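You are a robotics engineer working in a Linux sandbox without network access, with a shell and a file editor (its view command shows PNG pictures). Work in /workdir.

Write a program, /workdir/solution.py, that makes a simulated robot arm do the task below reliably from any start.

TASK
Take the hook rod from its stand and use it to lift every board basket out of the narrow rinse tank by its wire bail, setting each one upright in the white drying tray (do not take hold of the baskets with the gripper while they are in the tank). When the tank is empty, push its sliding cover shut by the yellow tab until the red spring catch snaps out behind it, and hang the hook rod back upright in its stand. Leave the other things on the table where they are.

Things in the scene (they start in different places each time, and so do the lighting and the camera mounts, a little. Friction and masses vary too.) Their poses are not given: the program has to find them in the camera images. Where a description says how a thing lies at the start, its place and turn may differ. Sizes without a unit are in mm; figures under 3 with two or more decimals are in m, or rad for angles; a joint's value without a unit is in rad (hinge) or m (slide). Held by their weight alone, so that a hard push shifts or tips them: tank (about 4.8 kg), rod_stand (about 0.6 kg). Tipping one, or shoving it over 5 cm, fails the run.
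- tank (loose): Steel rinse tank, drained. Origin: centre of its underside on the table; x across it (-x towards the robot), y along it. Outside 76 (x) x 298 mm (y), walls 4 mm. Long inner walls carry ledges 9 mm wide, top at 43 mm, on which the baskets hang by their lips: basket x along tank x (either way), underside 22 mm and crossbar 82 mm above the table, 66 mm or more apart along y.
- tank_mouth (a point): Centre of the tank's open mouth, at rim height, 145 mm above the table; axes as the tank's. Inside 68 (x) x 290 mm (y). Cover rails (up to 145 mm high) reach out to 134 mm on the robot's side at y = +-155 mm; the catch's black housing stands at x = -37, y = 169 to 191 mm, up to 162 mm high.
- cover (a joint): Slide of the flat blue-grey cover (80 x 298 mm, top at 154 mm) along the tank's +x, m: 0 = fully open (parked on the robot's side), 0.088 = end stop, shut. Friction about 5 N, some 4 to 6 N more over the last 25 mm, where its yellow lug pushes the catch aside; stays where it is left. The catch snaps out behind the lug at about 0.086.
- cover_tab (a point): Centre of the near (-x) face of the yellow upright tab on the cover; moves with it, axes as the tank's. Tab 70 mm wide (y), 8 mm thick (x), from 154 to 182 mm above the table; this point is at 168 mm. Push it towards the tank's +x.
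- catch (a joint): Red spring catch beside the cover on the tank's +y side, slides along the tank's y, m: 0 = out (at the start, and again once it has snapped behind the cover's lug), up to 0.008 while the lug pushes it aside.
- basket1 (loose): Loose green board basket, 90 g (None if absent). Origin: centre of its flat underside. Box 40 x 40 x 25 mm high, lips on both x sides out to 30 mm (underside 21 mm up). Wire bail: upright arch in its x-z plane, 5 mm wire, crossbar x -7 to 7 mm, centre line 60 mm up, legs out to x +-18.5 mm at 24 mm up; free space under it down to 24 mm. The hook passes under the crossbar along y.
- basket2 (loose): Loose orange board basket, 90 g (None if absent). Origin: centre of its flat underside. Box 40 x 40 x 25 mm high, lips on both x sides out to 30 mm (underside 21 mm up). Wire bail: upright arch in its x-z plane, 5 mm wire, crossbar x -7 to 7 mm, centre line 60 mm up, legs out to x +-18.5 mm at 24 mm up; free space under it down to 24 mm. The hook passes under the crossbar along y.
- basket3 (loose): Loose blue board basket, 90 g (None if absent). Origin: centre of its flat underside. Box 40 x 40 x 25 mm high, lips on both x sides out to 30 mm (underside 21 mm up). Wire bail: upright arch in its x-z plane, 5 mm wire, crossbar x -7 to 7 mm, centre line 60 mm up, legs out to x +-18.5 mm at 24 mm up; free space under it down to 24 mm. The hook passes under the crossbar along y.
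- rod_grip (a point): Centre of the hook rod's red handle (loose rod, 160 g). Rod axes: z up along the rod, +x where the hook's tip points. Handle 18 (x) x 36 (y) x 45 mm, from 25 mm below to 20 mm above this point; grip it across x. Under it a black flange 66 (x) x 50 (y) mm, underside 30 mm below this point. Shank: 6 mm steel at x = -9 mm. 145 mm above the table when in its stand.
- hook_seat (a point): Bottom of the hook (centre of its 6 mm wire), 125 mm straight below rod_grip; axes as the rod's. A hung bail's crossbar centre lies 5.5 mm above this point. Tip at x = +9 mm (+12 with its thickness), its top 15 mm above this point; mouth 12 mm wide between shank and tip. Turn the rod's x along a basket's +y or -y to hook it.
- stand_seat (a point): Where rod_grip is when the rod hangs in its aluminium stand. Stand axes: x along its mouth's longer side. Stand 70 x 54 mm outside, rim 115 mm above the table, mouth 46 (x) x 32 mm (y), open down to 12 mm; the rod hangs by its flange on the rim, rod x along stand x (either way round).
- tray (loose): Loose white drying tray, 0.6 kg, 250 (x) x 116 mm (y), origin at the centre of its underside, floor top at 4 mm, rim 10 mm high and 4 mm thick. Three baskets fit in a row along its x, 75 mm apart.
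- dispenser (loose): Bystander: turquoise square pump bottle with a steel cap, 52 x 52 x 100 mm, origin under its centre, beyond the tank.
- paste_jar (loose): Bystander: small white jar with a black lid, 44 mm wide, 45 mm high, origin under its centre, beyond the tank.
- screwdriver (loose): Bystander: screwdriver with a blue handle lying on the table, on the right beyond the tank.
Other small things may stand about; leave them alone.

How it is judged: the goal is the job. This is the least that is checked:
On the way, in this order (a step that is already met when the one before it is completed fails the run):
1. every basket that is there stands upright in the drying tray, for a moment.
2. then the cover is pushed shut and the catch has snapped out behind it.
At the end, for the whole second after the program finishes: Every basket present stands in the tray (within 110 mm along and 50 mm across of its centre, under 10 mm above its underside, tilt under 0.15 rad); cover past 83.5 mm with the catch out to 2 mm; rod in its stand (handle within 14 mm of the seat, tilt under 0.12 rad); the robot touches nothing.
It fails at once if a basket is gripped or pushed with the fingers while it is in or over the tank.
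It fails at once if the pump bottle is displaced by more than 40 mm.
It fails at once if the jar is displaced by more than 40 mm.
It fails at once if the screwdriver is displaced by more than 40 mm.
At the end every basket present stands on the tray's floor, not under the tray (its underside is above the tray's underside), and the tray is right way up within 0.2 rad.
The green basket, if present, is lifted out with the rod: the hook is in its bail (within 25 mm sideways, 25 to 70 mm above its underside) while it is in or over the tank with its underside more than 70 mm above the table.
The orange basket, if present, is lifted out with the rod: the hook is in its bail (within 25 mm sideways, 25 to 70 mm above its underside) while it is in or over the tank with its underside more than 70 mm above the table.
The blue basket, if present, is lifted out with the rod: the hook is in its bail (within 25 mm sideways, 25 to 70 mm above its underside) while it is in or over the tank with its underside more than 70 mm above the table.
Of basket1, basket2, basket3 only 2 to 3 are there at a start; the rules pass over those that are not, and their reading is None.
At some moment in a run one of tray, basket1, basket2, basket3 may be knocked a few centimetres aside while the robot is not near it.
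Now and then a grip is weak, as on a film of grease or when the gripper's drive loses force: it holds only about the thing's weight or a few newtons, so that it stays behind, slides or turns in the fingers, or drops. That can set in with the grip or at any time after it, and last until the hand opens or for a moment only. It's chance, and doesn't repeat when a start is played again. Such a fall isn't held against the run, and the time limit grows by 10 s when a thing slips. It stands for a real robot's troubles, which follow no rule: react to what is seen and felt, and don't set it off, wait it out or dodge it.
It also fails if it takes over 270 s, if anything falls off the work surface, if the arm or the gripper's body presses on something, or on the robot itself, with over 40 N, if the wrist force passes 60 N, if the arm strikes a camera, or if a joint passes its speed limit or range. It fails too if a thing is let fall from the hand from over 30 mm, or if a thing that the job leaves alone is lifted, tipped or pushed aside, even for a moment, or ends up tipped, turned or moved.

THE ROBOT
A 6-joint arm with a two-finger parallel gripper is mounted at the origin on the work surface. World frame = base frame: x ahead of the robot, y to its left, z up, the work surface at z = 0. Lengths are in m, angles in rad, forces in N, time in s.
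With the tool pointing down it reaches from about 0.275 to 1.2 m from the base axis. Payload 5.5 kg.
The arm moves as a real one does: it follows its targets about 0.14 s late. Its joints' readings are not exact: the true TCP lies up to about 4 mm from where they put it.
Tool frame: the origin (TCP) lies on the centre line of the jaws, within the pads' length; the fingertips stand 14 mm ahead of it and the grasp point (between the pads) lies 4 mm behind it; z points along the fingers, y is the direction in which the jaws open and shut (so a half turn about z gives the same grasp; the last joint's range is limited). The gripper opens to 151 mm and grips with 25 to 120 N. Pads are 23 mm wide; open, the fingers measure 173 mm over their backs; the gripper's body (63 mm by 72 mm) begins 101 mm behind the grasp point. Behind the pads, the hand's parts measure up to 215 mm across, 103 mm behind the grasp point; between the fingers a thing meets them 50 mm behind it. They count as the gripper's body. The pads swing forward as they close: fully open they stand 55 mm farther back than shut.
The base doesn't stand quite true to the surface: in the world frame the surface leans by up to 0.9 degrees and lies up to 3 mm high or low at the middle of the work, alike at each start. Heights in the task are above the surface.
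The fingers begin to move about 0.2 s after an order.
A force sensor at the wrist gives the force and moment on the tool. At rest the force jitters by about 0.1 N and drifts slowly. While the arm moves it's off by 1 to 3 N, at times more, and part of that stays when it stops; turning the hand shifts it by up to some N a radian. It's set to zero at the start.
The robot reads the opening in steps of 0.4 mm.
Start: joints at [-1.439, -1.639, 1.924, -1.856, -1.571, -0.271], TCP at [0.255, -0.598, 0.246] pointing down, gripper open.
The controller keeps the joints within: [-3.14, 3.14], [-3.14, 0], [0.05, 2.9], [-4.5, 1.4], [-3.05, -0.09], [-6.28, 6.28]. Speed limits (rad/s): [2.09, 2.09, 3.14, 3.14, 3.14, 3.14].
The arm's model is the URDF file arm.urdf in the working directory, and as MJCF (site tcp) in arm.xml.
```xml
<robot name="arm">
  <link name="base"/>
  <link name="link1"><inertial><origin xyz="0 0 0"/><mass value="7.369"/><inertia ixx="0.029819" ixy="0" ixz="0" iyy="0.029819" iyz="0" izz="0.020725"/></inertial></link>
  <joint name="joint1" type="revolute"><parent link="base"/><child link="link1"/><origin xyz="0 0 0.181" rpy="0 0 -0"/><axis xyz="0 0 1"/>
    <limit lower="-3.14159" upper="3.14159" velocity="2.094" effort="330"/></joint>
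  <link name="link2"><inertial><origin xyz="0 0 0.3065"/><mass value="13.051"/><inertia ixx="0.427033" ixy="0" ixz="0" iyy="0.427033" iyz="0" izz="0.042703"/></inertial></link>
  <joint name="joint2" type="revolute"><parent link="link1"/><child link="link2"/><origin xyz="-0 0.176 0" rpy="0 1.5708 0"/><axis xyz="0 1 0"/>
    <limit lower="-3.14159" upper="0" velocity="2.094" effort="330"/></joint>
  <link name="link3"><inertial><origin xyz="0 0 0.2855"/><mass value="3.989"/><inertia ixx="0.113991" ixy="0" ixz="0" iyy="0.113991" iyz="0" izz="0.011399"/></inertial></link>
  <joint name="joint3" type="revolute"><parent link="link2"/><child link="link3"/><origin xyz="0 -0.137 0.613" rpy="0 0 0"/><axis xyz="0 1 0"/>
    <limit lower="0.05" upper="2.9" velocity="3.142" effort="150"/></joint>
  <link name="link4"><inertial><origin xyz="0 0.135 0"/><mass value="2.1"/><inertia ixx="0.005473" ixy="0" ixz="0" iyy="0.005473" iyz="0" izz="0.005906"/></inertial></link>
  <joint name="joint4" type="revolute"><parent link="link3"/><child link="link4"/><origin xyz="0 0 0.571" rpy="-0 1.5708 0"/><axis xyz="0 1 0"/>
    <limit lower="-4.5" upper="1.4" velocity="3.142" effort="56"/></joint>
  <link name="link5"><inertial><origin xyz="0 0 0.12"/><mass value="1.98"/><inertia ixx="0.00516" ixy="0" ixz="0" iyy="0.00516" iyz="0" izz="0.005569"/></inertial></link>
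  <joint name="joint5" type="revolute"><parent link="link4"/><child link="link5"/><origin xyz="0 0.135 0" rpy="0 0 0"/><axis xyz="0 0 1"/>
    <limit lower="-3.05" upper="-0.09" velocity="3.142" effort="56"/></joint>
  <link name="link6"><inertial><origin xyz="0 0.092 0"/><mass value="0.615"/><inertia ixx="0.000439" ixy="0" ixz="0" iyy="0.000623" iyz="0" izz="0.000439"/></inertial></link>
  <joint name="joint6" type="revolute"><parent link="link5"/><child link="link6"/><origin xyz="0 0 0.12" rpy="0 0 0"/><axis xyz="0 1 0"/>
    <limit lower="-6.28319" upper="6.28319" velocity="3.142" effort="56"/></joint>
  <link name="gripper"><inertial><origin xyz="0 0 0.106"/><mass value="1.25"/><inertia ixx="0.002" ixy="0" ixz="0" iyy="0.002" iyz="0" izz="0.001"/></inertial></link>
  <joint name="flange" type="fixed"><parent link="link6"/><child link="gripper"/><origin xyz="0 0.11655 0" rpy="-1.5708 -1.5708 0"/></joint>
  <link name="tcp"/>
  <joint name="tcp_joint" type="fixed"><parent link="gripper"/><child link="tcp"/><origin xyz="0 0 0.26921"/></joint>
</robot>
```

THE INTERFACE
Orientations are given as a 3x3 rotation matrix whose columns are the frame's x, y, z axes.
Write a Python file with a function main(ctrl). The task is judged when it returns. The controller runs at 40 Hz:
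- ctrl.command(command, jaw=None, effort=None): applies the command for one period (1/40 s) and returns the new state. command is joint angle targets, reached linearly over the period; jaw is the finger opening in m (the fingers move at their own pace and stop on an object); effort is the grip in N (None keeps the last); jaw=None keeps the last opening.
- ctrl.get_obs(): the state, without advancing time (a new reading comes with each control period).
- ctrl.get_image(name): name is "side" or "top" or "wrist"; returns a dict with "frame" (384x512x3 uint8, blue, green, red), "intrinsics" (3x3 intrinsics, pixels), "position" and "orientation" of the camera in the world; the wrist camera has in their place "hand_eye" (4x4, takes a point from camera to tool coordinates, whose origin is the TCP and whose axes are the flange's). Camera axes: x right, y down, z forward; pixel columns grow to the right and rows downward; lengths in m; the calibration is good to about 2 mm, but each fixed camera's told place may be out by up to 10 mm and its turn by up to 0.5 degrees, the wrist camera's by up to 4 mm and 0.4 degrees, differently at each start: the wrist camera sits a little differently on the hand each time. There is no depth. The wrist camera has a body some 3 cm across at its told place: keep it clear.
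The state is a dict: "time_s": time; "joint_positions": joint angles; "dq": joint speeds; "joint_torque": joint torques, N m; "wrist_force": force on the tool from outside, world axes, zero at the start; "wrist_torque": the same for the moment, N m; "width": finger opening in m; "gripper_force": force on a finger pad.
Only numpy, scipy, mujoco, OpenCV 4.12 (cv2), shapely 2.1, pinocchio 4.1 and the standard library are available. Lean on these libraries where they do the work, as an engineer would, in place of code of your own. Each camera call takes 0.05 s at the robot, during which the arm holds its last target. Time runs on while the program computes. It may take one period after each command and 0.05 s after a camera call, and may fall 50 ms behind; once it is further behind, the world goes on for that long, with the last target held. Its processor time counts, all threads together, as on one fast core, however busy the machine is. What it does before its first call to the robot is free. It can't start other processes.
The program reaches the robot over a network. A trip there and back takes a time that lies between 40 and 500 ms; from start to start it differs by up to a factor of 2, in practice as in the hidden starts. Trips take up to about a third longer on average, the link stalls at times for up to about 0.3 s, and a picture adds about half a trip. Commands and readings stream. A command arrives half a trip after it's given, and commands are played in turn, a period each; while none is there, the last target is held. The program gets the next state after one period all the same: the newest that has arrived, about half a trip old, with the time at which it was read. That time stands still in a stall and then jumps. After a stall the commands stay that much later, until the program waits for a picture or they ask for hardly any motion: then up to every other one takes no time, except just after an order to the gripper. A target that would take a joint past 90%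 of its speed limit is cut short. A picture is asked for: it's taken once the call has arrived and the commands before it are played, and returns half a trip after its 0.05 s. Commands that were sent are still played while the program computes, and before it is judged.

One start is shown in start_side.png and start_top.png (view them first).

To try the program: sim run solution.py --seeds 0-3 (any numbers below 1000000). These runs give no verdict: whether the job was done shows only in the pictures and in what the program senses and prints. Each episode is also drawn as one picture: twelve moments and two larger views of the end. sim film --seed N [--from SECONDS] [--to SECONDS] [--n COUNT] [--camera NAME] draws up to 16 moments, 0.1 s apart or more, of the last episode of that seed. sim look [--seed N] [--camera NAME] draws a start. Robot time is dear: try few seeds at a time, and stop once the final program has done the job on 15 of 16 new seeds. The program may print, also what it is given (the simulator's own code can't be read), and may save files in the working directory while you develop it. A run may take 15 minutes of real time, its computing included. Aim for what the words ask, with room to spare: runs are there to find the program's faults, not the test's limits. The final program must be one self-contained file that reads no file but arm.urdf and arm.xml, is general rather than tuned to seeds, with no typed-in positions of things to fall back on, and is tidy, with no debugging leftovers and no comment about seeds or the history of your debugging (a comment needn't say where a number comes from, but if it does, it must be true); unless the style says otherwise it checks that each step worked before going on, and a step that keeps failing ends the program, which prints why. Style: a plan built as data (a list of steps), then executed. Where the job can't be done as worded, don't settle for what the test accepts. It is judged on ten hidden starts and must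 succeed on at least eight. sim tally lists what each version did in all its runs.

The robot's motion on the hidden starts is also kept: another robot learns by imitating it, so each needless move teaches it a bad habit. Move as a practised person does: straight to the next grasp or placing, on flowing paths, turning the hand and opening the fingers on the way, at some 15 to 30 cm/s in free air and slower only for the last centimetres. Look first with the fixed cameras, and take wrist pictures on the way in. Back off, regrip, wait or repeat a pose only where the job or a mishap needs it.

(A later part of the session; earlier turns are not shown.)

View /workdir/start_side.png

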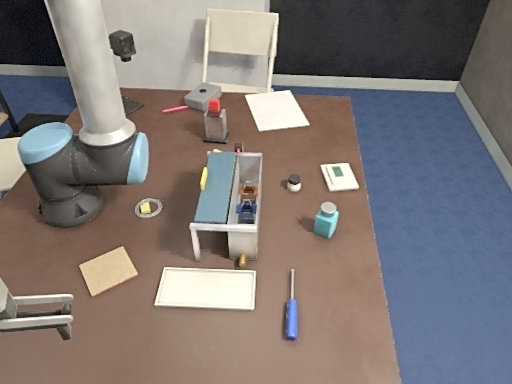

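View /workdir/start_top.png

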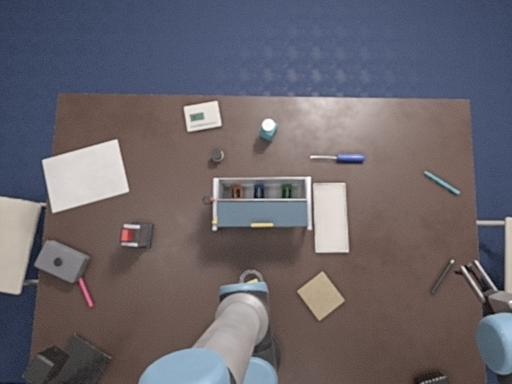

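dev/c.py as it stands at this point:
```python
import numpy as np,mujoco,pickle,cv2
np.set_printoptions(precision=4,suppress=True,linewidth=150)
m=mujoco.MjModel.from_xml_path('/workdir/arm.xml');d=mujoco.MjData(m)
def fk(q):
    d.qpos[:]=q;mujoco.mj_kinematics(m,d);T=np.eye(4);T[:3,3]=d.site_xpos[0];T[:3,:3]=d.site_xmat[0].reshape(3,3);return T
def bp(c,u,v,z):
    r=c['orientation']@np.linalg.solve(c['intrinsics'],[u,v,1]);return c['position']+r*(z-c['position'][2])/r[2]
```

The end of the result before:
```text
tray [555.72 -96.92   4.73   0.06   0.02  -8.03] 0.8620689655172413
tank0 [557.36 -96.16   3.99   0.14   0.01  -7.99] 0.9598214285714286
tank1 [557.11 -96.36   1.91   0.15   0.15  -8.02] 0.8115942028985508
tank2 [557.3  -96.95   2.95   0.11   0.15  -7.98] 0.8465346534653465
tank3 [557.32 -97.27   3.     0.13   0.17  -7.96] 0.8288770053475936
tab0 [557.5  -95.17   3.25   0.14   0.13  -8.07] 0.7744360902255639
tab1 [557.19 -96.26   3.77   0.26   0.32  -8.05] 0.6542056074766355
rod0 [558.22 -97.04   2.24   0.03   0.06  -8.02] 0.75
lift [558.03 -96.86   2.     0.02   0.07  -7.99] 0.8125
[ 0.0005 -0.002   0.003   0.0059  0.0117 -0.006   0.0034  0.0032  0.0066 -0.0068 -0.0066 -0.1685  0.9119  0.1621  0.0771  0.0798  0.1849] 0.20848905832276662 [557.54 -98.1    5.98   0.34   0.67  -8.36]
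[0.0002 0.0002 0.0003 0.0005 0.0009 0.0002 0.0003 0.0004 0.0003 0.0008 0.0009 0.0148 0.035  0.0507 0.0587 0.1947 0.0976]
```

```bash
cd /workdir/dev; python -c "
from c import *
p,l=pickle.load(open('../data/p1.pkl','rb'))
X=np.array([x[:3] for x,o in l]);Y=np.array([fk(o['joint_positions'])[:3,3] for x,o in l]);t=np.array([o['time_s'] for x,o in l])
for i in list(range(0,22,2))+list(range(72,98)):print(i,round(t[i],3),(X[i]*1000).round(1),((Y[i]-X[i])*1000).round(1),l[i][1]['wrist_force'].round(1),round(l[i][1]['width'],4))
w=np.array([o['width'] for x,o in l]);k=np.flatnonzero((w<.0595))[0]
for i in range(k-12,k+22):print(i,round(t[i],3),round(w[i],4),round(l[i][1]['gripper_force'],1),l[i][1]['wrist_force'].round(1))
"; for s in 9 10 11 12 13 14 15 16 17 18 19 20; do sim look --seed $s --camera top; done >/dev/null; cd ..; python -c "
import cv2,numpy as np
im=[cv2.imread(f'pics/look_{i}.png')[70:330] for i in range(14,26)]
cv2.imwrite('m2.png',np.vstack([np.hstack(im[3*k:3+3*k]) for k in range(4)]))"; ls pics
```

```text
0 0.15 [ 254.9 -597.9  246. ] [-0.1 -0.1 -0. ] [-0.   0.1 -0.1] 0.1509
2 0.2 [ 255.6 -597.   246.2] [-0.8 -1.  -0.2] [-0.2 -0.  -0.3] 0.1509
4 0.25 [ 257.  -595.2  246.6] [-2.2 -2.8 -0.6] [-0.1 -0.2  0. ] 0.1509
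6 0.267 [ 259.1 -592.6  247.1] [-4.3 -5.4 -1.1] [-0.1 -0.2 -0.1] 0.1509
8 0.35 [ 261.8 -589.2  247.8] [-6.6 -8.2 -1.7] [-0.3  0.   0.1] 0.1509
10 0.4 [ 265.1 -585.1  248.6] [ -9.3 -11.5  -2.3] [-0.1  0.3  0.3] 0.1509
12 0.45 [ 269.  -580.3  249.6] [-12.3 -15.4  -3.1] [-0.3 -0.6  0.1] 0.1463
14 0.5 [ 273.3 -574.9  250.7] [-15.4 -19.1  -3.9] [-0.6 -0.6 -0.1] 0.141
16 0.55 [ 278.2 -568.9  251.9] [-18.3 -22.7  -4.6] [-0.7 -0.6 -0.7] 0.1341
18 0.6 [ 283.5 -562.3  253.2] [-20.9 -26.1  -5.3] [-0.9 -0.7 -0.2] 0.1269
20 0.65 [ 289.1 -555.2  254.6] [-23.4 -29.1  -5.9] [-0.7  0.1  0.1] 0.1186
72 1.95 [ 461.4 -340.7  297.8] [-23.1 -29.1  -5.8] [ 0.7  0.4 -0.3] 0.06
73 1.975 [ 463.  -338.8  298.2] [-21.9 -27.6  -5.5] [-0.2 -0.2  0. ] 0.06
74 2.0 [ 464.4 -337.   298.6] [-20.7 -26.1  -5.2] [-0.2  0.1  0.2] 0.06
75 2.025 [ 465.7 -335.4  298.9] [-19.4 -24.4  -4.9] [ 0.1  0.7 -0.3] 0.06
76 2.05 [ 466.8 -334.   299.2] [-18.1 -22.8  -4.5] [0.5 0.3 0. ] 0.06
77 2.075 [ 467.8 -332.8  299.4] [-16.7 -21.   -4.2] [-0.2  0.3 -0.2] 0.06
78 2.1 [ 468.5 -331.8  299.6] [-15.3 -19.3  -3.8] [-0.3  0.4  0.4] 0.06
79 2.125 [ 469.2 -331.   299.8] [-13.8 -17.4  -3.4] [-0.7  0.5 -0. ] 0.06
80 2.15 [ 469.6 -330.5  299.9] [-12.3 -15.5  -3.1] [-0.5  0.9 -0.4] 0.06
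81 2.167 [ 469.9 -330.1  300. ] [-11.4 -14.3  -2.8] [-0.5  0.5 -0.2] 0.06
82 2.2 [ 470. -330.  300.] [ -9.2 -11.6  -2.3] [-0.9  0.4  0.1] 0.06
83 2.225 [ 470. -330.  300.] [-7.6 -9.6 -1.9] [-0.6  0.5  0.2] 0.06
84 2.25 [ 470. -330.  300.] [-6.2 -7.8 -1.5] [-0.1  0.6  0.3] 0.06
85 2.275 [ 470. -330.  300.] [-5.  -6.3 -1.2] [0.  1.  0.2] 0.06
86 2.3 [ 470. -330.  300.] [-3.9 -4.9 -0.9] [-0.3  1.   0.3] 0.06
87 2.325 [ 470. -330.  300.] [-2.9 -3.7 -0.7] [-0.   0.7  0. ] 0.06
88 2.35 [ 470. -330.  300.] [-2.1 -2.7 -0.5] [ 0.   0.4 -0.1] 0.06
89 2.375 [ 470. -330.  300.] [-1.5 -2.  -0.3] [-0.4  0.3 -0.1] 0.06
90 2.392 [ 470. -330.  300.] [-1.2 -1.6 -0.2] [-0.2  0.3 -0.5] 0.06
91 2.425 [ 470. -330.  300.] [-0.7 -1.  -0.1] [-0.4  0.4 -0.2] 0.06
92 2.45 [ 470. -330.  300.] [-0.5 -0.7 -0.1] [-0.5  0.5 -0.2] 0.06
93 2.475 [ 470. -330.  300.] [-0.3 -0.5 -0.1] [-0.5  0.1 -0.4] 0.06
94 2.5 [ 470. -330.  300.] [-0.2 -0.3 -0. ] [-0.6  0.   0. ] 0.06
95 2.525 [ 470. -330.  300.] [-0.2 -0.2 -0. ] [-0.6 -0.1 -0.1] 0.06
96 2.55 [ 470. -330.  300.] [-0.1 -0.1 -0. ] [-0.5 -0.1 -0.3] 0.06
97 2.733 [ 470.1 -329.8  300. ] [-0.1 -0.2 -0. ] [-0.6  0.  -0.2] 0.06
360 9.783 0.06 0.0 [-0.7 -0.3 -0. ]
361 9.975 0.06 0.0 [-0.7 -0.2  0.1]
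362 10.0 0.06 0.0 [-0.5 -0.3  0.1]
363 10.025 0.06 0.0 [-0.6 -0.2 -0.2]
364 10.05 0.06 0.0 [-0.7 -0.4  0. ]
365 10.075 0.06 0.0 [-0.9 -0.4  0.4]
366 10.1 0.06 0.0 [-0.7 -0.4  0.2]
367 10.125 0.06 0.0 [-0.6 -0.1  0. ]
368 10.15 0.06 0.0 [-0.6 -0.3  0.1]
369 10.167 0.06 0.0 [-0.9 -0.2  0.2]
370 10.2 0.06 0.0 [-0.7 -0.4  0.2]
371 10.225 0.06 0.0 [-0.7 -0.1  0.3]
372 10.25 0.0574 0.0 [-0.8 -0.3  0.3]
373 10.275 0.0536 0.0 [-0.6 -0.4  0.1]
374 10.3 0.0498 0.0 [-0.6 -0.4  0.2]
375 10.325 0.0456 0.0 [-0.8 -0.1  0.2]
376 10.35 0.0418 0.0 [-0.6 -0.3  0. ]
377 10.375 0.0376 0.0 [-0.5 -0.2  0.2]
378 10.4 0.0338 0.0 [-0.7 -0.2  0. ]
379 10.425 0.0296 0.0 [-0.4 -0.3  0.2]
380 10.45 0.0258 0.0 [-0.6 -0.2 -0. ]
381 10.475 0.0217 0.0 [-0.6 -0.5  0.2]
382 10.5 0.0179 5.7 [-0.9  1.4  6.4]
383 10.525 0.0156 79.8 [-4.7 -1.3 12.6]
384 10.55 0.0156 80.3 [-0.7  0.1  4.5]
385 10.575 0.0156 80.3 [-0.8 -0.1  5.7]
386 10.6 0.0156 80.3 [-0.4  0.1  5.9]
387 10.625 0.0156 80.3 [-0.8 -0.   5.8]
388 10.65 0.0156 80.3 [-0.6  0.1  5.8]
389 10.675 0.0156 80.3 [-0.7  0.1  5.7]
390 10.7 0.0156 80.3 [-0.5  0.1  5.6]
391 10.725 0.0156 80.3 [-0.8 -0.2  5.5]
392 10.75 0.0156 80.3 [-0.9  0.1  5.6]
393 10.775 0.0156 80.3 [-0.5  0.1  5.6]
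film_3_0.png
look_1.png
look_10.png
look_11.png
look_12.png
look_13.png
look_2.png
look_3.png
look_4.png
look_5.png
look_6.png
look_7.png
look_8.png
look_9.png
[ WARN:0@0.012] global loadsave.cpp:275 findDecoder imread_('pics/look_14.png'): can't open/read file: check file path/integrity
Traceback (most recent call last):
  File "<string>", line 3, in <module>
    im=[cv2.imread(f'pics/look_{i}.png')[70:330] for i in range(14,26)]
        ~~~~~~~~~~~~~~~~~~~~~~~~~~~~~~~~^^^^^^^^
TypeError: 'NoneType' object is not subscriptable
```

```bash
cd /workdir; sim look --seed 9 --camera top; ls -lat pics | head -5; ls dev dev/pics 2>&1| head -40
```

```text
picture: /workdir/pics/look_26.png
total 5564
-rw-r--r-- 1 agent agent  271698 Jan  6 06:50 look_26.png
drwxr-xr-x 2 agent agent    4096 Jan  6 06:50 .
-rw-r--r-- 1 agent agent 1916028 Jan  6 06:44 film_3_0.png
drwxr-xr-x 5 agent agent    4096 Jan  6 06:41 ..
dev:
c.py
p0.py
p1.py
pics
t1.py
t2.py
v.py

dev/pics:
look_14.png
look_15.png
look_16.png
look_17.png
look_18.png
look_19.png
look_20.png
look_21.png
look_22.png
look_23.png
look_24.png
look_25.png
```

```bash
cd /workdir; mv dev/pics/* pics/; rmdir dev/pics; python -c "
import cv2,numpy as np
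im=[cv2.imread(f'pics/look_{i}.png')[70:330] for i in range(14,26)]
cv2.imwrite('m2.png',np.vstack([np.hstack(im[3*k:3+3*k]) for k in range(4)]))"
```

View /workdir/m2.png

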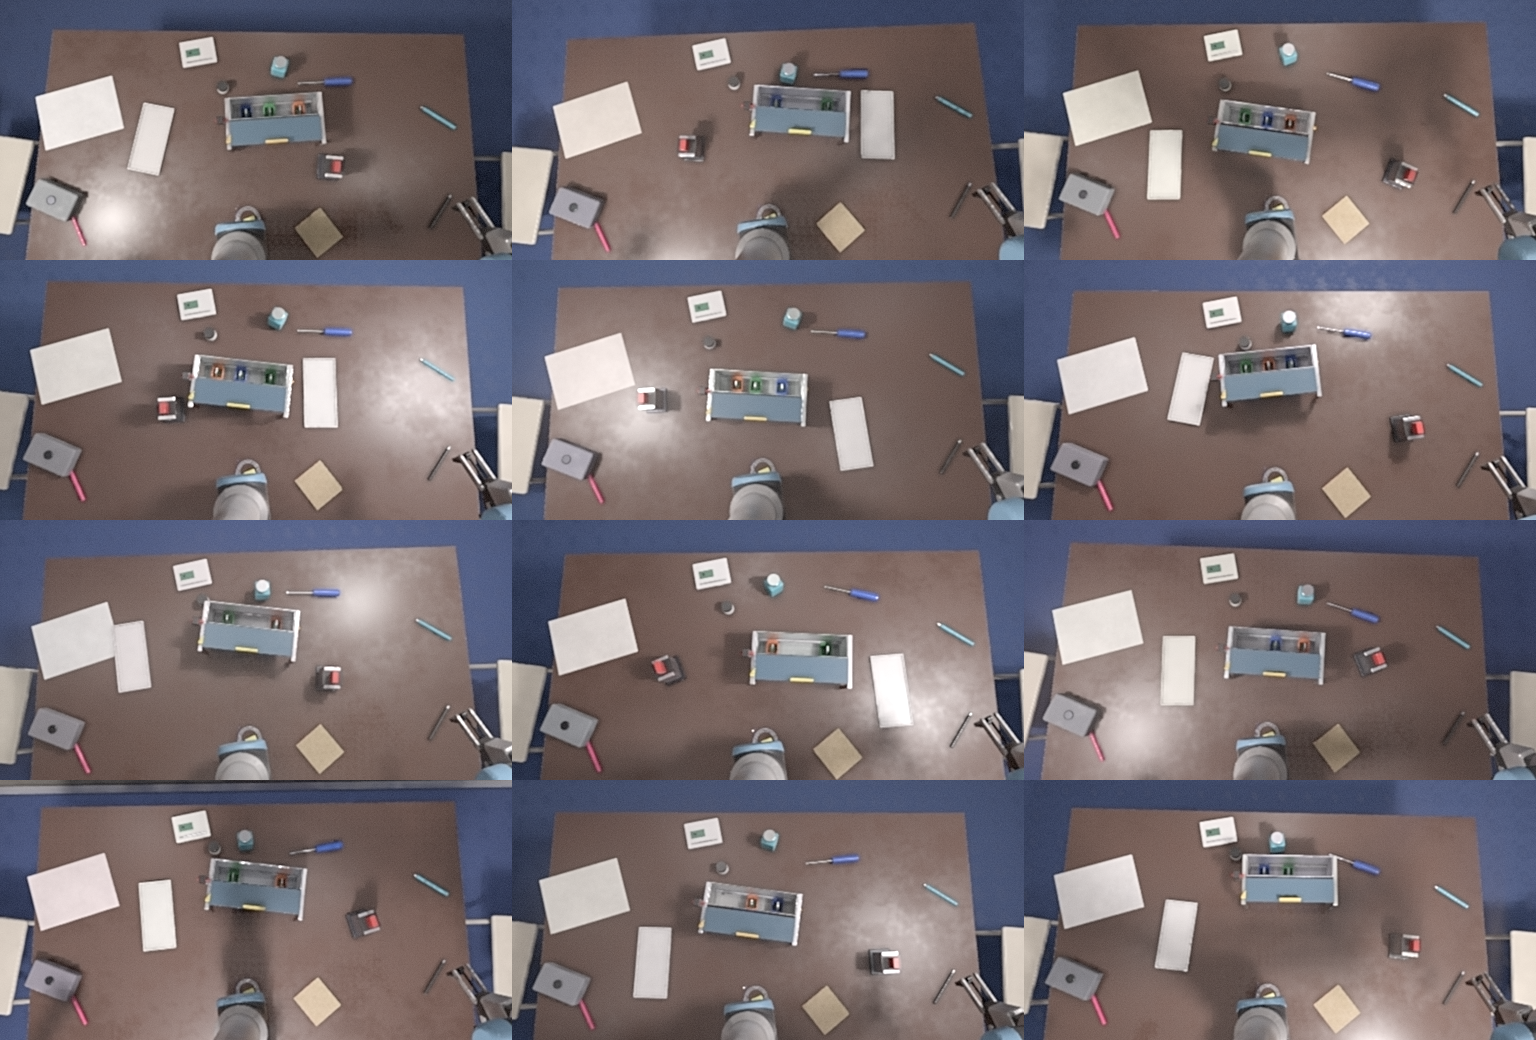

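```bash
cd /workdir; cat > solution.py <<'E'
"""Empty the rinse tank with the hook rod, shut its cover and hang the rod back.

The top camera gives the layout. Before each close approach a wrist picture fixes the target and
the rod in the hand, so that the camera's mounting error drops out. The job is a list of steps;
each step checks its own result, and after a mishap the list is made anew from what is then known.
"""
from collections import Counter, namedtuple

import cv2
import mujoco
import numpy as np
from scipy.spatial.transform import Rotation
from shapely import Polygon, box

cv2.setNumThreads(1)

MM = 1e-3
PERIOD = 1 / 40
FAST, NEAR, SLOW, CREEP = 0.28, 0.16, 0.06, 0.025  # m/s
TURN_RATE = 1.3        # rad/s
GRIP_FORCE = 60.0
OPENING = 0.056
LEAN = np.radians(10)  # of the hand on the upright rod, so that the camera sees past the flange
TRIES = 3

HANDLE_HEIGHT = 0.145  # rod_grip above the table, with the rod in its stand
HOOK_DROP = 0.125      # hook_seat below rod_grip
HANG = 0.0545          # hook_seat above the underside of a hanging basket
PASS = 0.033           # hook_seat above a basket's underside while it passes under the crossbar
STANDOFF = 0.022       # hook_seat from the bail while it goes down or up beside it
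LEDGE = 0.022          # basket underside above the table, in the tank
TRAY_FLOOR = 0.004
SLOT_PITCH = 0.076
CLEAR = 0.195          # a height above all that stands on the table
COVER_TRAVEL = 0.088
TAB_FACE = -0.127      # along the tank's x, with the cover open


class Mishap(Exception):
    """A step did not work."""


# ---------------------------------------------------------------------------- poses

def pose(xyz=(0, 0, 0), yaw=0.0, pitch=0.0):
    T = np.eye(4)
    T[:3, :3] = Rotation.from_euler("ZY", [yaw, pitch]).as_matrix()
    T[:3, 3] = xyz
    return T


def inv(T):
    return np.linalg.inv(T)


def apply(T, points):
    return np.asarray(points) @ T[:3, :3].T + T[:3, 3]


def yaw_of(T):
    return np.arctan2(T[1, 0], T[0, 0])


def turn_between(A, B):
    """World rotation vector that takes the axes of A to those of B."""
    return Rotation.from_matrix(B[:3, :3] @ A[:3, :3].T).as_rotvec()


def nudged(T, twist):
    """T moved by a shift and a rotation vector, both in its own axes."""
    step = np.eye(4)
    step[:3, :3], step[:3, 3] = cv2.Rodrigues(np.array(twist[3:], float))[0], twist[:3]
    return T @ step


def at_height(T, z):
    return pose((0, 0, z - T[2, 3])) @ T


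def facing(T, yaw):
    """T, or T after a half turn, whichever has its x nearer to the given heading."""
    return T if np.cos(yaw_of(T) - yaw) >= 0 else T @ pose(yaw=np.pi)


def footprint(T, x_range, y_range):
    corners = box(x_range[0], y_range[0], x_range[1], y_range[1]).exterior.coords
    return Polygon(apply(T, np.c_[np.array(corners), np.zeros(5)])[:, :2])


# ---------------------------------------------------------------------------- vision

# A tint is a set of blue, green, red weights along which a part stands out at its outline.
BRIGHT, DARK, EITHER = (0.33, 0.33, 0.33), (-0.33, -0.33, -0.33), (1, 1, 1)
RED, YELLOW, BLUE_GREY = (0, -1, 1), (-1, 0.5, 0.5), (1, 0, -1)
BASKET_TINTS = {"green": (-0.5, 1, -0.5), "orange": (-1, 0, 1), "blue": (1, -0.5, -0.5)}

# How much a pixel shows of a colour: the least of these weighted sums.
COLOURS = {
    "white": [(1, 0, 0), (0, 1, 0), (0, 0, 1)],
    "cover": [(1, 0, -1), (0, 2, -2)],
    "red": [(2, -3, 1), (-2, 1, 1)],
    "green": [(-1, 1, 0), (0, 1, -1)],
    "orange": [(0, -1, 1), (-2, 2, 0)],
    "blue": [(1, -1, 0), (1, 0, -1)],
}


class Shape:
    """Boxes (x range, y range, z range in mm, tint). A box without a tint only hides others."""

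    def __init__(self, boxes, spacing=4.0):
        spans = np.array([b[:3] for b in boxes], float) * MM
        self.low, self.high = spans.min(axis=2), spans.max(axis=2)
        self.tints = np.array([b[3] or (0, 0, 0) for b in boxes], np.float32)
        points, axes, owners = [np.zeros((0, 3))], [], []
        for i in np.flatnonzero(self.tints.any(axis=1)):
            for axis in range(3):
                length = self.high[i, axis] - self.low[i, axis]
                n = int(length / (spacing * MM))
                along = self.low[i, axis] + length * (np.arange(n) + 0.5) / max(n, 1)
                a, b = (axis + 1) % 3, (axis + 2) % 3
                for u in set(spans[i, a]):
                    for v in set(spans[i, b]):
                        edge = np.empty((n, 3))
                        edge[:, axis], edge[:, a], edge[:, b] = along, u, v
                        points.append(edge)
                        axes += [axis] * n
                        owners += [i] * n
        self.points, self.tangents = np.vstack(points), np.eye(3)[axes]
        self.owners = np.array(owners, int)

    def cast(self, T, origin, rays):
        """Distance along each ray to each box; infinite for a miss."""
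        start = (origin - T[:3, 3]) @ T[:3, :3]
        inverse = 1 / (rays @ T[:3, :3] + 1e-12)
        near, far = 0.0, np.inf
        for k in range(3):
            a = inverse[:, k, None] * (self.low[:, k] - start[k])
            b = inverse[:, k, None] * (self.high[:, k] - start[k])
            near, far = np.maximum(near, np.minimum(a, b)), np.minimum(far, np.maximum(a, b))
        return np.where(near <= far + 1e-9, near, np.inf)


RIM = [((34, 38), (-149, 149), (145, 145), BRIGHT), ((-38, -34), (-149, 149), (145, 145), BRIGHT)]
RAILS = [((-134, 38), (145, 161), (145, 145), BRIGHT), ((-134, 38), (-161, -145), (145, 145), BRIGHT)]
COVER_PARTS = [((-127, -47), (-149, 149), (150, 154), BLUE_GREY), ((-127, -119), (-35, 35), (154, 182), YELLOW)]
TANK = Shape(RIM + RAILS + COVER_PARTS, spacing=8.0)
COVER = Shape(COVER_PARTS, spacing=6.0)
TANK_RAILS = Shape(RAILS, spacing=4.0)
TANK_WALLS = Shape([((34, 38), (-149, 149), (0, 145), None), ((-38, -34), (-149, 149), (0, 145), None),
                    ((-38, 38), (145, 149), (0, 145), None), ((-38, 38), (-149, -145), (0, 145), None),
                    *[(*part[:3], None) for part in RAILS + COVER_PARTS]])
BASKETS = {name: Shape([((-20, 20), (-20, 20), (0, 25), tint), ((-30, 30), (-18, 18), (21, 24), tint)], spacing=2.5)
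           for name, tint in BASKET_TINTS.items()}
ROD_HEAD = [((-9, 9), (-18, 18), (-25, 20), RED), ((-33, 33), (-25, 25), (-30, -25), DARK)]
HANDLE = Shape(ROD_HEAD, spacing=2.5)
ROD = Shape(ROD_HEAD, spacing=2.5)
STAND = Shape([((-35, 35), (16, 27), (115, 115), BRIGHT), ((-35, 35), (-27, -16), (115, 115), BRIGHT),
               ((23, 35), (-27, 27), (115, 115), BRIGHT), ((-35, -23), (-27, 27), (115, 115), BRIGHT)], spacing=3.0)
TRAY = Shape([((-125, 125), (-58, 58), (10, 10), BRIGHT)], spacing=6.0)


def hand_shape(width):
    """The gripper as the wrist camera sees it, in tool axes."""
    w = width / MM / 2
    boxes = [((-36, 36), (-50, 50), (-270, -85), None)]
    for s in (1, -1):
        boxes += [((-12, 12), (s * (w + 2), s * (w + 16)), (-35, 15), None),
                  ((-20, 20), (s * (w + 6), s * (w + 46)), (-110, -22), None)]
    return Shape(boxes)


class View:
    """One picture, with the camera's pose and the (shape, pose) pairs that stand in its way."""

    def __init__(self, shot, camera, screens=()):
        self.image = shot["frame"].astype(np.float32)
        self.intrinsics = np.asarray(shot["intrinsics"])
        self.focal, self.centre = self.intrinsics[0, 0], self.intrinsics[:2, 2]
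        self.camera, self.origin, self.axes = camera, camera[:3, 3], camera[:3, :3]
        self.screens = list(screens)

    def project(self, points):
        local = (points - self.origin) @ self.axes
        return self.focal * local[..., :2] / local[..., 2:] + self.centre

    def rays(self, pixels):
        return np.c_[(pixels - self.centre) / self.focal, np.ones(len(pixels))] @ self.axes.T

    def sample(self, pixels):
        return cv2.remap(self.image, pixels.astype(np.float32), None, cv2.INTER_LINEAR,
                         borderMode=cv2.BORDER_REPLICATE)

    def shows(self, points, screens=()):
        """Which points lie inside the picture with nothing known in front of them."""
        pixels = self.project(points)
        seen = np.all((pixels > 2) & (pixels < np.array(self.image.shape[1::-1]) - 3), axis=1)
        for shape, T in [*self.screens, *screens]:
            seen &= shape.cast(T, self.origin, points - self.origin).min(axis=1) > 0.995
        return seen

    def colour_map(self, colour, plane, half, cell):
        """A colour's strength on a grid of cells in the x-y plane of a frame (rows along its y)."""
        n = np.ceil(np.asarray(half) / cell).astype(int)
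        grid = np.array([[cell, 0, -n[0] * cell], [0, cell, -n[1] * cell], [0, 0, 0], [0, 0, 1]])
        homography = self.intrinsics @ (inv(self.camera) @ plane)[:3] @ grid
        flat = cv2.warpPerspective(self.image, homography, tuple(int(k) for k in 2 * n + 1),
                                   flags=cv2.INTER_LINEAR | cv2.WARP_INVERSE_MAP)
        strength = {name: np.minimum.reduce([flat @ np.float32(w) for w in COLOURS[name]]).clip(0)
                    for name in ([colour, "orange", "blue"] if colour == "green" else [colour])}
        if colour == "green":  # the boards in the other baskets are green too
            others = cv2.blur(strength["orange"] + strength["blue"], (int(0.02 / cell) | 1,) * 2)
            return np.where(others > 12, np.float32(0), strength["green"])
        return strength[colour]

    def find(self, colour, size, height, around, reach, yaws, cell):
        """Best place for a coloured rectangle near a guess: its pose and its contrast.

        The rectangle lies at the given height in the frame that is looked for."""
        margin = min(0.02, 0.5 * min(size))
        radius = np.hypot(*size) / 2 + margin
        strength = self.colour_map(colour, around @ pose((0, 0, height)), np.add(reach, radius), cell)
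        n = int(radius / cell)
        y, x = np.mgrid[-n:n + 1, -n:n + 1] * cell
        best = (-np.inf, around)
        for yaw in yaws:
            outside = np.maximum(np.abs(x * np.cos(yaw) + y * np.sin(yaw)) - size[0] / 2,
                                 np.abs(y * np.cos(yaw) - x * np.sin(yaw)) - size[1] / 2)
            inner = np.clip(0.5 - outside / cell, 0, 1)
            ring = (1 - inner) * (outside < margin)
            kernel = (inner / inner.sum() - ring / ring.sum()).astype(np.float32)
            scores = cv2.matchTemplate(strength, kernel, cv2.TM_CCORR)
            _, score, _, place = cv2.minMaxLoc(scores)
            if score > best[0]:
                shift = (np.array(place) - (np.array(scores.shape[::-1]) - 1) / 2) * cell
                best = (score, around @ pose((*shift, 0), yaw))
        return best[1], best[0]

    def outline(self, shape, T, screens=()):
        """Visible points where a tinted part ends: their indices and outward image normals."""
        points = apply(T, shape.points)
        pixels = self.project(points)
        along = self.project(points + MM * shape.tangents @ T[:3, :3].T) - pixels
        normals = along[:, ::-1] * [1, -1] / (np.linalg.norm(along, axis=1, keepdims=True) + 1e-9)
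        own = shape.tints[shape.owners]
        depth = (points - self.origin) @ self.axes[:, 2]
        rows = np.arange(len(points))
        inside, clear = [], True
        for side in (1, -1):
            hits = shape.cast(T, self.origin, self.rays(pixels + 0.3 * side * normals))
            first, distance = hits.argmin(axis=1), hits.min(axis=1)
            same = np.isfinite(distance) & np.all(shape.tints[first] == own, axis=1)
            inside.append(same)
            clear &= np.where(same, np.isfinite(hits[rows, shape.owners]), distance > depth - 3 * MM)
        index = np.flatnonzero((inside[0] != inside[1]) & clear)
        normals = np.where(inside[0][index, None], -normals[index], normals[index])
        seen = True
        for side in (1.5, -1.5):
            beside = self.rays(pixels[index] + side * normals) * depth[index, None] + self.origin
            seen &= self.shows(beside, screens)
        return index[seen], normals[seen]

    def contrast(self, pixels, normals, tints, reach):
        """Drop in tint across an outline, at half-pixel offsets within reach of it."""
        offsets = np.arange(-reach - 1, reach + 1.25, 0.5)
        strip = self.sample(pixels[:, None] + offsets[:, None] * normals[:, None])
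        change = strip[:, :-4] - strip[:, 4:]
        either = np.all(tints == EITHER, axis=1)[:, None]
        return offsets[2:-2], np.where(either, np.abs(change).mean(axis=2), np.einsum("nkc,nc->nk", change, tints))

    def fit(self, shape, guess, sigma, reaches=(4, 2.5, 1.5), screens=()):
        """Pose of a shape from its outline, and the share of that outline which was found.

        sigma says how far the guess may be out in each of its six freedoms."""
        T, moved, sigma = guess, np.zeros(6), np.asarray(sigma, float) + 1e-7
        for reach in reaches:
            index, normals = self.outline(shape, T, screens)
            if len(index) < 8:
                return guess, 0.0
            points = shape.points[index]
            pixels = self.project(apply(T, points))
            offsets, drop = self.contrast(pixels, normals, shape.tints[shape.owners[index]], reach)
            peak = np.argmax(drop * np.exp(-0.3 * (offsets / reach) ** 2), axis=1).clip(1, len(offsets) - 2)
            a, b, c = (drop[np.arange(len(index)), peak + k] for k in (-1, 0, 1))
            error = offsets[peak] + 0.25 * np.clip((a - c) / np.minimum(a - 2 * b + c, -1e-3), -1.5, 1.5)
            strength = np.clip((b - 5) / 15, 0, 1)
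            J = np.column_stack([np.sum((self.project(apply(nudged(T, 1e-5 * e), points)) - pixels) * normals, axis=1)
                                 for e in np.eye(6)]) / 1e-5
            step = np.zeros(6)
            for scale in (1.0, 0.6, 0.4, 0.3, 0.3):
                weight = strength / (1 + ((error - J @ step) / (scale * reach)) ** 2)
                step = np.linalg.solve(J.T * weight @ J + np.diag(sigma ** -2),
                                       J.T * weight @ error - moved / sigma ** 2)
            T, moved = nudged(T, step), moved + step
        return T, float(np.mean((strength > 0.2) & (np.abs(error - J @ step) < 1.0)))


# ---------------------------------------------------------------------------- motion

Leg = namedtuple("Leg", "tool speed blend", defaults=(FAST, 0.0))
Leg.__doc__ = "A straight move to a tool pose. The next leg sets in when `blend` metres of it are left."


class Arm:
    """Streams blended straight-line moves, and watches the hand and the wrist force meanwhile."""

    def __init__(self, ctrl):
        self.model = mujoco.MjModel.from_xml_path("arm.xml")
        self.data = mujoco.MjData(self.model)
        self.ctrl = ctrl
        self.state = ctrl.get_obs()
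        self.joints = np.array(self.state["joint_positions"])
        self.target = self.forward(self.joints)
        self.jaw = None
        self.watch = None

    def forward(self, joints):
        self.data.qpos[:] = joints
        mujoco.mj_kinematics(self.model, self.data)
        T = np.eye(4)
        T[:3, :3], T[:3, 3] = self.data.site("tcp").xmat.reshape(3, 3), self.data.site("tcp").xpos
        return T

    def inverse(self, T, joints):
        J = np.zeros((6, 6))
        for _ in range(2):
            now = self.forward(joints)
            mujoco.mj_comPos(self.model, self.data)
            mujoco.mj_jacSite(self.model, self.data, J[:3], J[3:], self.model.site("tcp").id)
            error = np.r_[T[:3, 3] - now[:3, 3], turn_between(now, T)]
            joints = joints + np.linalg.solve(J.T @ J + 1e-6 * np.eye(6), J.T @ error)
        return joints

    @property
    def tool(self):
        return self.forward(self.state["joint_positions"])

    def tick(self):
        self.state = self.ctrl.command(self.joints, jaw=self.jaw, effort=GRIP_FORCE)

    def hold(self, seconds, until=lambda: False):
        for _ in range(round(seconds / PERIOD)):
            self.tick()
            if until():
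                break

    def path(self, legs):
        """Tool poses, one per period: the sum of the legs' overlapping, smoothed motions."""
        parts, start, previous = [], 0, self.target
        for leg in legs:
            shift, turn = leg.tool[:3, 3] - previous[:3, 3], turn_between(previous, leg.tool)
            length = np.linalg.norm(shift)
            ramp = np.clip(leg.speed / 0.62, 0.1, 0.45)
            cruise = max(length / leg.speed, np.linalg.norm(turn) / TURN_RATE, min(ramp, 5 * np.sqrt(length) * ramp))
            pace = np.ones(1)
            for seconds in (cruise, min(ramp, cruise), 0.1):
                pace = np.convolve(pace, np.ones(max(1, round(seconds / PERIOD))))
            progress = np.cumsum(pace) / pace.sum()
            parts.append((start, progress, shift, turn))
            start += int(np.argmax((1 - progress) * length <= leg.blend + 1e-9)) + 1
            previous = leg.tool
        ticks = np.arange(max(first + len(progress) for first, progress, _, _ in parts))
        position, rotation = self.target[:3, 3], Rotation.from_matrix(self.target[:3, :3])
        for first, progress, shift, turn in parts:
            share = np.interp(ticks, first + np.arange(len(progress)), progress, left=0)[:, None]
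            position, rotation = position + share * shift, Rotation.from_rotvec(share * turn) * rotation
        poses = np.tile(np.eye(4), (len(ticks), 1, 1))
        poses[:, :3, :3], poses[:, :3, 3] = rotation.as_matrix(), position
        return poses

    def move(self, *legs, limit=15.0):
        """Follow the legs. A push beyond the limit takes the arm back to just before it met it."""
        rest = np.array(self.state["wrist_force"])
        poses = self.path(legs)
        for i, T in enumerate(poses):
            self.target, self.joints = T, self.inverse(T, self.joints)
            self.tick()
            push = np.linalg.norm(self.state["wrist_force"] - rest)
            if push > limit:
                self.move(Leg(poses[max(0, i - 16)], NEAR), limit=np.inf)
                raise Mishap(f"met an unexpected push of {push:.0f} N")
            if self.watch:
                self.watch()

    def wrist_view(self, settle=0.1):
        self.hold(settle)
        shot = self.ctrl.get_image("wrist")
        self.state = self.ctrl.get_obs()
        tool = self.tool
        return View(shot, tool @ shot["hand_eye"], [(hand_shape(self.state["width"]), tool)])

    def fixed_view(self, name):
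        shot = self.ctrl.get_image(name)
        camera = np.eye(4)
        camera[:3, :3], camera[:3, 3] = shot["orientation"], shot["position"]
        return View(shot, camera)


# ---------------------------------------------------------------------------- the job

Step = namedtuple("Step", "name action args", defaults=((),))
WORK_AREA, WORK_REACH = pose((0.55, 0, 0)), (0.30, 0.60)
FLAT = (0.01, 0.01, 0, 0, 0, 0.1)  # freedoms of a thing that stands on a known surface


def show(T):
    return np.r_[T[:3, 3] * 1000, Rotation.from_matrix(T[:3, :3]).as_euler("xyz", degrees=True)].round(1).tolist()


class Job:
    def __init__(self, ctrl):
        self.arm = Arm(ctrl)
        self.tank = self.tray = self.stand = self.rod = None
        self.grip = None    # the rod's pose in the tool, while it is held
        self.baskets = {}   # colour: pose
        self.placed = []
        self.shut = self.hung = False

    def say(self, *text):
        print(f"{self.arm.state['time_s']:6.1f} s ", *text)

    # ---- looking

    def survey(self):
        """Find the tank, its baskets, the tray and the rod with the top camera."""
        view = self.arm.fixed_view("top")
        cover, contrast = view.find("cover", (0.08, 0.298), 0.154, WORK_AREA, WORK_REACH, np.arange(-4, 5) * 0.12, 0.006)
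        self.tank, found = view.fit(TANK, cover @ pose((0.087, 0, 0)), FLAT)
        self.say("tank", show(self.tank), contrast, found)
        tray, contrast = view.find("white", (0.25, 0.116), 0.01, WORK_AREA, WORK_REACH, np.arange(-6, 6) * np.pi / 12, 0.008)
        self.tray, found = view.fit(TRAY, tray, FLAT, (5, 3, 2, 1.5))
        self.say("tray", show(self.tray), contrast, found)
        rod, contrast = view.find("red", (0.02, 0.036), 0.16, WORK_AREA, WORK_REACH, [np.pi / 2], 0.004)
        rod, contrast = view.find("red", (0.02, 0.036), 0.16, rod, (0.008, 0.008), np.arange(-6, 6) * np.pi / 12, 0.002)
        self.rod, found = view.fit(HANDLE, at_height(rod, HANDLE_HEIGHT), FLAT, (2, 1.5))
        self.say("rod", show(self.rod), contrast, found)
        for colour in BASKETS:
            basket, contrast = view.find(colour, (0.05, 0.04), 0.025, self.tank @ pose((0, 0, LEDGE)), (0, 0.125), [0], 0.002)
            self.say(colour, show(inv(self.tank) @ basket), contrast)
            if contrast > 8:
                self.baskets[colour] = basket

    def look(self, settle=0.1):
        """A wrist picture; it also checks that the rod still sits in the hand as it did."""
        view = self.arm.wrist_view(settle)
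        if self.grip is not None:
            tool = self.arm.tool
            rod, found = view.fit(ROD, tool @ self.grip, (0.001, 0.002, 0.002, 0.01, 0, 0))
            self.say("in hand", show(inv(tool @ self.grip) @ rod), found)
            view.screens.append((ROD, tool @ self.grip))
        return view

    def see_tank(self, view):
        cover, _ = view.find("cover", (0.08, 0.298), 0.154, self.tank @ pose((-0.087, 0, 0)), (0.03, 0.03), [0], 0.003)
        tank, found = view.fit(TANK, cover @ pose((0.087, 0, 0)), (0.01, 0.01, 0.005, 0.005, 0.003, 0.05), (6, 3, 2, 1.5))
        self.say("tank", show(tank), found)
        if found < 0.5:
            raise Mishap("the tank is not where it was")
        self.tank = tank

    # ---- moving

    def rod_leg(self, rod, speed=FAST, blend=0.0):
        return Leg(rod @ inv(self.grip), speed, blend)

    def hook_leg(self, seat, speed=FAST, blend=0.0):
        return self.rod_leg(seat @ pose((0, 0, HOOK_DROP)), speed, blend)

    def seat_for(self, frame):
        """A hook pose at a basket's origin, its tip along the basket's y, the camera on the basket's +x."""
        side = -np.sign(self.grip[1, 0])
        return frame @ pose(yaw=side * np.pi / 2)

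    # ---- steps

    def take_rod(self):
        arm = self.arm

        def grasp(rod):
            return facing(rod @ pose(yaw=np.pi / 2), 0.0) @ pose(pitch=LEAN) @ np.diag([1.0, -1, -1, 1])

        arm.jaw = OPENING
        arm.move(Leg(at_height(grasp(self.rod), 0.225)))
        view = self.look()
        rod, contrast = view.find("red", (0.018, 0.04), 0.015, self.rod, (0.03, 0.03), np.arange(-5, 6) * 0.1, 0.0015)
        rod, found = view.fit(HANDLE, rod, (0.01, 0.01, 0.005, 0.003, 0.003, 0.2), (6, 4, 2.5, 1.5))
        self.say("rod", show(rod), contrast, found)
        self.rod = rod
        arm.move(Leg(pose((0, 0, 0.03)) @ grasp(rod), NEAR, 0.02), Leg(grasp(rod), 0.1))
        arm.jaw = 0.0
        arm.hold(1.5, until=lambda: arm.state["gripper_force"] > 0.5 * GRIP_FORCE)
        grip = inv(arm.target) @ rod
        arm.move(Leg(pose((0, 0, CLEAR + HOOK_DROP - HANDLE_HEIGHT)) @ arm.target, 0.22))
        view = self.look()
        held, found = view.fit(ROD, arm.tool @ grip, (0.005, 0.001, 0.001, 0.002, 0.002, 0.03), (6, 3, 1.5))
        self.grip = inv(arm.tool) @ held
        self.say("grip", show(inv(grip) @ self.grip), found)
        view.screens.append((ROD, held))
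        self.stand, found = view.fit(STAND, rod @ pose((0, 0, -HANDLE_HEIGHT), np.pi / 2), (0.005, 0.005, 0.002, 0, 0, 0.1))
        self.say("stand", show(self.stand), found)
        scores = []
        for side in (1, -1):
            shank = apply(held, [[-0.009 * side, 0, z] for z in np.linspace(-0.105, -0.085, 10)])
            _, change = view.contrast(view.project(shank), np.tile([1.0, 0], (10, 1)), np.tile(EITHER, (10, 1)), 4)
            scores.append(change.mean())
        self.say("shank", scores)
        if scores[1] > scores[0]:
            self.grip = self.grip @ pose(yaw=np.pi)

    def move_basket(self, colour):
        arm = self.arm
        seat = self.seat_for(self.baskets[colour])
        arm.move(self.hook_leg(at_height(seat @ pose((-STANDOFF, 0, 0)), CLEAR)))
        view = self.look()
        self.see_tank(view)
        for name in BASKETS:
            basket, contrast = view.find(name, (0.05, 0.04), 0.025, self.tank @ pose((0, 0, LEDGE)), (0, 0.125), [0], 0.002)
            basket, found = view.fit(BASKETS[name], basket, (0.002, 0.005, 0, 0, 0, 0.03), screens=[(TANK_WALLS, self.tank)])
            self.say(name, show(inv(self.tank) @ basket), contrast, found)
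            if name in self.baskets and name not in self.placed:
                self.baskets[name] = basket
        seat = self.seat_for(self.baskets[colour])
        slots = (np.arange(len(self.baskets))[::-1] - (len(self.baskets) - 1) / 2) * SLOT_PITCH
        slot = pose((slots[len(self.placed)], 0, TRAY_FLOOR))
        carry = CLEAR + HANG
        arm.move(self.hook_leg(seat @ pose((-STANDOFF, 0, 0.125)), NEAR, 0.03),
                 self.hook_leg(seat @ pose((-STANDOFF, 0, PASS + 0.015)), 0.2, 0.012),
                 self.hook_leg(seat @ pose((-STANDOFF, 0, PASS)), SLOW, 0.002),
                 self.hook_leg(seat @ pose((0.001, 0, PASS)), SLOW, 0.001),
                 self.hook_leg(seat @ pose((0.001, 0, HANG + 0.008)), SLOW, 0.005),
                 self.hook_leg(at_height(seat, carry), 0.2, 0.035),
                 self.hook_leg(at_height(self.seat_for(self.tray @ slot), carry)))
        view = self.look()
        level = self.tank @ pose((*apply(inv(self.tank), self.tray[:3, 3])[:2], 0), yaw_of(self.tray) - yaw_of(self.tank))
        tray, contrast = view.find("white", (0.25, 0.116), 0.01, level, (0.06, 0.06), np.arange(-3, 4) * 0.1, 0.004)
        self.tray, found = view.fit(TRAY, level, (0.02, 0.02, 0.001, 0, 0, 0.1), (16, 8, 4, 2), screens=[(TANK_WALLS, self.tank)])
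        self.say("tray", show(tray), show(self.tray), contrast, found)
        seat = self.seat_for(self.tray @ slot)
        arm.move(self.hook_leg(seat @ pose((0, 0, HANG + 0.015)), 0.24, 0.012),
                 self.hook_leg(seat @ pose((0, 0, PASS)), SLOW, 0.003),
                 self.hook_leg(seat @ pose((-STANDOFF, 0, PASS)), SLOW, 0.003),
                 self.hook_leg(seat @ pose((-STANDOFF, 0, 0.07)), NEAR, 0.02),
                 self.hook_leg(at_height(self.seat_for(self.tray) @ pose((-STANDOFF, 0, 0)), CLEAR)))
        view = self.look(0)
        self.placed.append(colour)

    def shut_cover(self):
        arm = self.arm

        def flange_at(slide, z=0.193, y=0.0):
            return self.seat_for(self.tank @ pose((TAB_FACE - 0.033 + slide, y, z), np.pi / 2))

        arm.move(self.rod_leg(flange_at(-0.015, CLEAR + HOOK_DROP)))
        view = self.look()
        self.see_tank(view)
        arm.move(self.rod_leg(flange_at(-0.015), 0.22, 0.008),
                 self.rod_leg(flange_at(0.003), SLOW, 0.004),
                 self.rod_leg(flange_at(COVER_TRAVEL - 0.01), 0.1, 0.004),
                 self.rod_leg(flange_at(COVER_TRAVEL + 0.0015), CREEP), limit=25)
        arm.hold(0.15)
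        arm.move(self.rod_leg(flange_at(COVER_TRAVEL - 0.012), 0.1, 0.006),
                 self.rod_leg(flange_at(COVER_TRAVEL - 0.014, CLEAR + HOOK_DROP, 0.06)), limit=30)
        view = self.look()
        self.shut = True

    def hang_rod(self):
        arm = self.arm

        def seated(lift):
            return facing(self.stand @ pose((0, 0, HANDLE_HEIGHT + lift)), yaw_of(arm.target @ self.grip))

        arm.move(self.rod_leg(seated(0.16)))
        view = self.look()
        self.stand, found = view.fit(STAND, self.stand, (0.008, 0.008, 0.002, 0, 0, 0.03), (9, 5, 3, 1.5))
        self.say("stand", show(self.stand), found)
        arm.move(self.rod_leg(seated(0.105), NEAR, 0.03), self.rod_leg(seated(0.012), NEAR, 0.008),
                 self.rod_leg(seated(0.0005), 0.04))
        self.grip, arm.jaw = None, OPENING
        arm.hold(1.0, until=lambda: arm.state["width"] > 0.03)
        arm.move(Leg(pose((0, 0, 0.07)) @ arm.target, 0.2))
        view = self.look()
        arm.fixed_view("top")
        self.hung = True

    def plan(self):
        order = sorted(self.baskets, key=lambda c: np.linalg.norm(self.baskets[c][:2, 3] - self.rod[:2, 3]))
        return [Step("take the rod", self.take_rod),
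                *[Step(f"move the {c} basket", self.move_basket, (c,)) for c in order],
                Step("shut the cover", self.shut_cover), Step("hang up the rod", self.hang_rod)]


def main(ctrl):
    job = Job(ctrl)
    job.survey()
    for step in job.plan():
        job.say(step.name)
        step.action(*step.args)
E
cat > dev/rec.py <<'E'


_main = main
def main(ctrl):
    import pickle, traceback
    class R:
        def __init__(s): s.log=[]; s.pics=[]; s.calls=[]
        def command(s,q,jaw=None,effort=None):
            o=ctrl.command(q,jaw=jaw,effort=effort); s.log.append((np.array(q),jaw,o)); s.calls.append(('c',o)); return o
        def get_obs(s):
            o=ctrl.get_obs(); s.calls.append(('o',o)); return o
        def get_image(s,n):
            c=ctrl.get_image(n); s.pics.append(dict(c,name=n,obs=ctrl.get_obs(),tick=len(s.log))); s.calls.append(('i',c)); return c
    r=R()
    try: _main(r)
    except Exception: print(traceback.format_exc())
    key='%d'%int(abs(r.pics[0]['position'][0]*1e6))
    print('saved',key)
    pickle.dump((r.pics,r.log,r.calls),open('/workdir/data/r_%s.pkl'%key,'wb'))
E
cat > dev/run.sh <<'E'
cd /workdir; cat solution.py ${EXTRA:-/dev/null} dev/rec.py > dev/try.py; sim run dev/try.py --seeds $1
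E
cat > dev/t3.py <<'E'
import sys;sys.path.insert(0,'/workdir')
from c import *
import solution as S,time,os
os.chdir('/workdir')
a=pickle.load(open('data/s_417085.pkl','rb'))
class C:
    def get_obs(s):return a['obs']
    def get_image(s,n):return dict(a['top'],frame=s.f)
c=C()
for i in range(5,27):
    c.f=cv2.imread(f'pics/look_{i}.png');j=S.Job(c);out=[];j.say=lambda *t:out.append(t);t=time.time();j.survey()
    print(i,round(time.time()-t,2),' | '.join(f"{o[0]} {o[1][0]:.0f},{o[1][1]:.0f},{o[1][5]:.0f} "+' '.join(f'{x:.2g}' if x<1 else f'{x:.0f}' for x in o[2:]) for o in out))
E
cd dev; python t3.py
```

```text
5 0.06 tank 676,-38,1 28 0.94 | tray 396,-290,0 109 0.98 | rod 619,270,72 47 0.82 | green 2,86,0 9 | orange 0,40,0 0.0096 | blue 2,-86,0 7
6 0.06 tank 658,-96,-5 22 0.61 | tray 457,-372,2 117 1 | rod 469,347,103 57 0.91 | green 2,-96,-0 9 | orange 2,90,-0 13 | blue 2,4,-0 9
7 0.06 tank 692,-7,-3 25 0.91 | tray 407,423,-5 79 0.93 | rod 443,-231,86 52 0.9 | green 2,10,-0 10 | orange 2,84,-0 8 | blue 2,-82,-0 11
8 0.06 tank 662,-102,-3 17 0.77 | tray 473,323,5 91 0.45 | rod 526,-401,76 43 0.93 | green 2,-78,0 9 | orange 2,82,0 11 | blue 2,-4,0 7
9 0.05 tank 596,89,-6 28 0.88 | tray 482,-455,-5 101 0.62 | rod 486,438,128 57 0.67 | green 2,0,0 11 | orange -2,18,0 0.0088 | blue 2,-88,0 8
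10 0.06 tank 603,65,4 27 0.85 | tray 500,371,-6 95 0.98 | rod 442,-427,60 51 0.87 | green 2,-2,-0 12 | orange -2,82,-0 6.9e-16 | blue 2,90,-0 7
11 0.06 tank 560,-96,-9 29 0.89 | tray 470,-342,-11 84 0.96 | rod 477,287,76 55 0.91 | green 2,4,0 10 | orange 2,-96,0 19 | blue 2,104,0 8
12 0.06 tank 647,-51,7 28 0.95 | tray 535,-399,1 98 1 | rod 580,437,104 58 0.74 | green 2,6,0 10 | orange 2,-90,0 13 | blue 2,96,0 7
13 0.06 tank 647,-47,-7 25 0.53 | tray 432,-466,-11 88 0.41 | rod 569,298,93 44 0.68 | green -2,-126,0 0 | orange 2,88,0 15 | blue 2,8,0 13
14 0.06 tank 622,-77,4 25 0.81 | tray 519,368,-11 91 1 | rod 422,-280,85 45 0.84 | green 2,12,0 16 | orange 2,-94,0 18 | blue 2,94,0 6
15 0.06 tank 652,-130,-4 23 0.58 | tray 578,-423,-1 98 0.82 | rod 486,256,90 49 0.82 | green 2,-100,-0 8 | orange 2,54,-0 3.1e-16 | blue 2,82,-0 7
16 0.06 tank 582,27,-7 22 0.85 | tray 425,400,1 117 1 | rod 396,-438,68 44 0.89 | green 2,82,0 11 | orange 2,-84,0 12 | blue 2,0,0 14
17 0.06 tank 606,25,-6 28 0.58 | tray 544,-254,1 107 0.82 | rod 477,283,94 47 0.89 | green 2,-96,0 10 | orange 0,94,0 18 | blue 2,12,0 9
18 0.06 tank 565,14,-3 23 0.71 | tray 398,-320,8 93 1 | rod 509,392,92 31 0.55 | green 2,12,0 15 | orange 2,74,0 17 | blue 2,-84,0 17
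19 0.06 tank 640,21,6 26 0.69 | tray 556,312,-10 100 0.75 | rod 419,-466,96 60 0.89 | green 2,84,0 11 | orange 2,2,0 10 | blue 2,-78,0 6
20 0.06 tank 654,-2,-6 23 0.7 | tray 528,440,9 80 0.86 | rod 451,-275,87 46 0.67 | green 2,82,-0 7 | orange 2,-90,-0 6 | blue -2,-126,-0 -2.6
21 0.06 tank 562,-133,-3 28 0.61 | tray 609,540,17 76 0.47 | rod 478,335,114 53 0.92 | green 2,-90,0 9 | orange 0,100,0 20 | blue 2,126,0 -1.5
22 0.06 tank 581,-6,-3 24 0.58 | tray 476,354,1 80 1 | rod 513,-342,110 52 0.95 | green -2,-126,-0 0 | orange -0,-98,-0 16 | blue 2,4,-0 15
23 0.05 tank 664,-24,-5 23 0.64 | tray 532,346,7 100 0.92 | rod 504,-399,107 50 0.93 | green 2,88,0 8 | orange 2,-84,0 14 | blue 2,36,0 -0.98
24 0.06 tank 576,31,-7 25 0.78 | tray 361,397,-1 101 0.97 | rod 370,-426,96 26 0.47 | green -2,-126,-0 0 | orange 2,8,-0 18 | blue 2,-82,-0 9
25 0.06 tank 690,-50,-0 30 0.79 | tray 459,360,-6 95 1 | rod 427,-455,86 48 0.85 | green 2,4,0 7 | orange 2,102,0 5.8e-16 | blue 2,90,0 8
26 0.06 tank 622,-77,4 25 0.81 | tray 519,368,-11 91 1 | rod 422,-280,85 45 0.84 | green 2,12,0 16 | orange 2,-94,0 18 | blue 2,94,0 6
```

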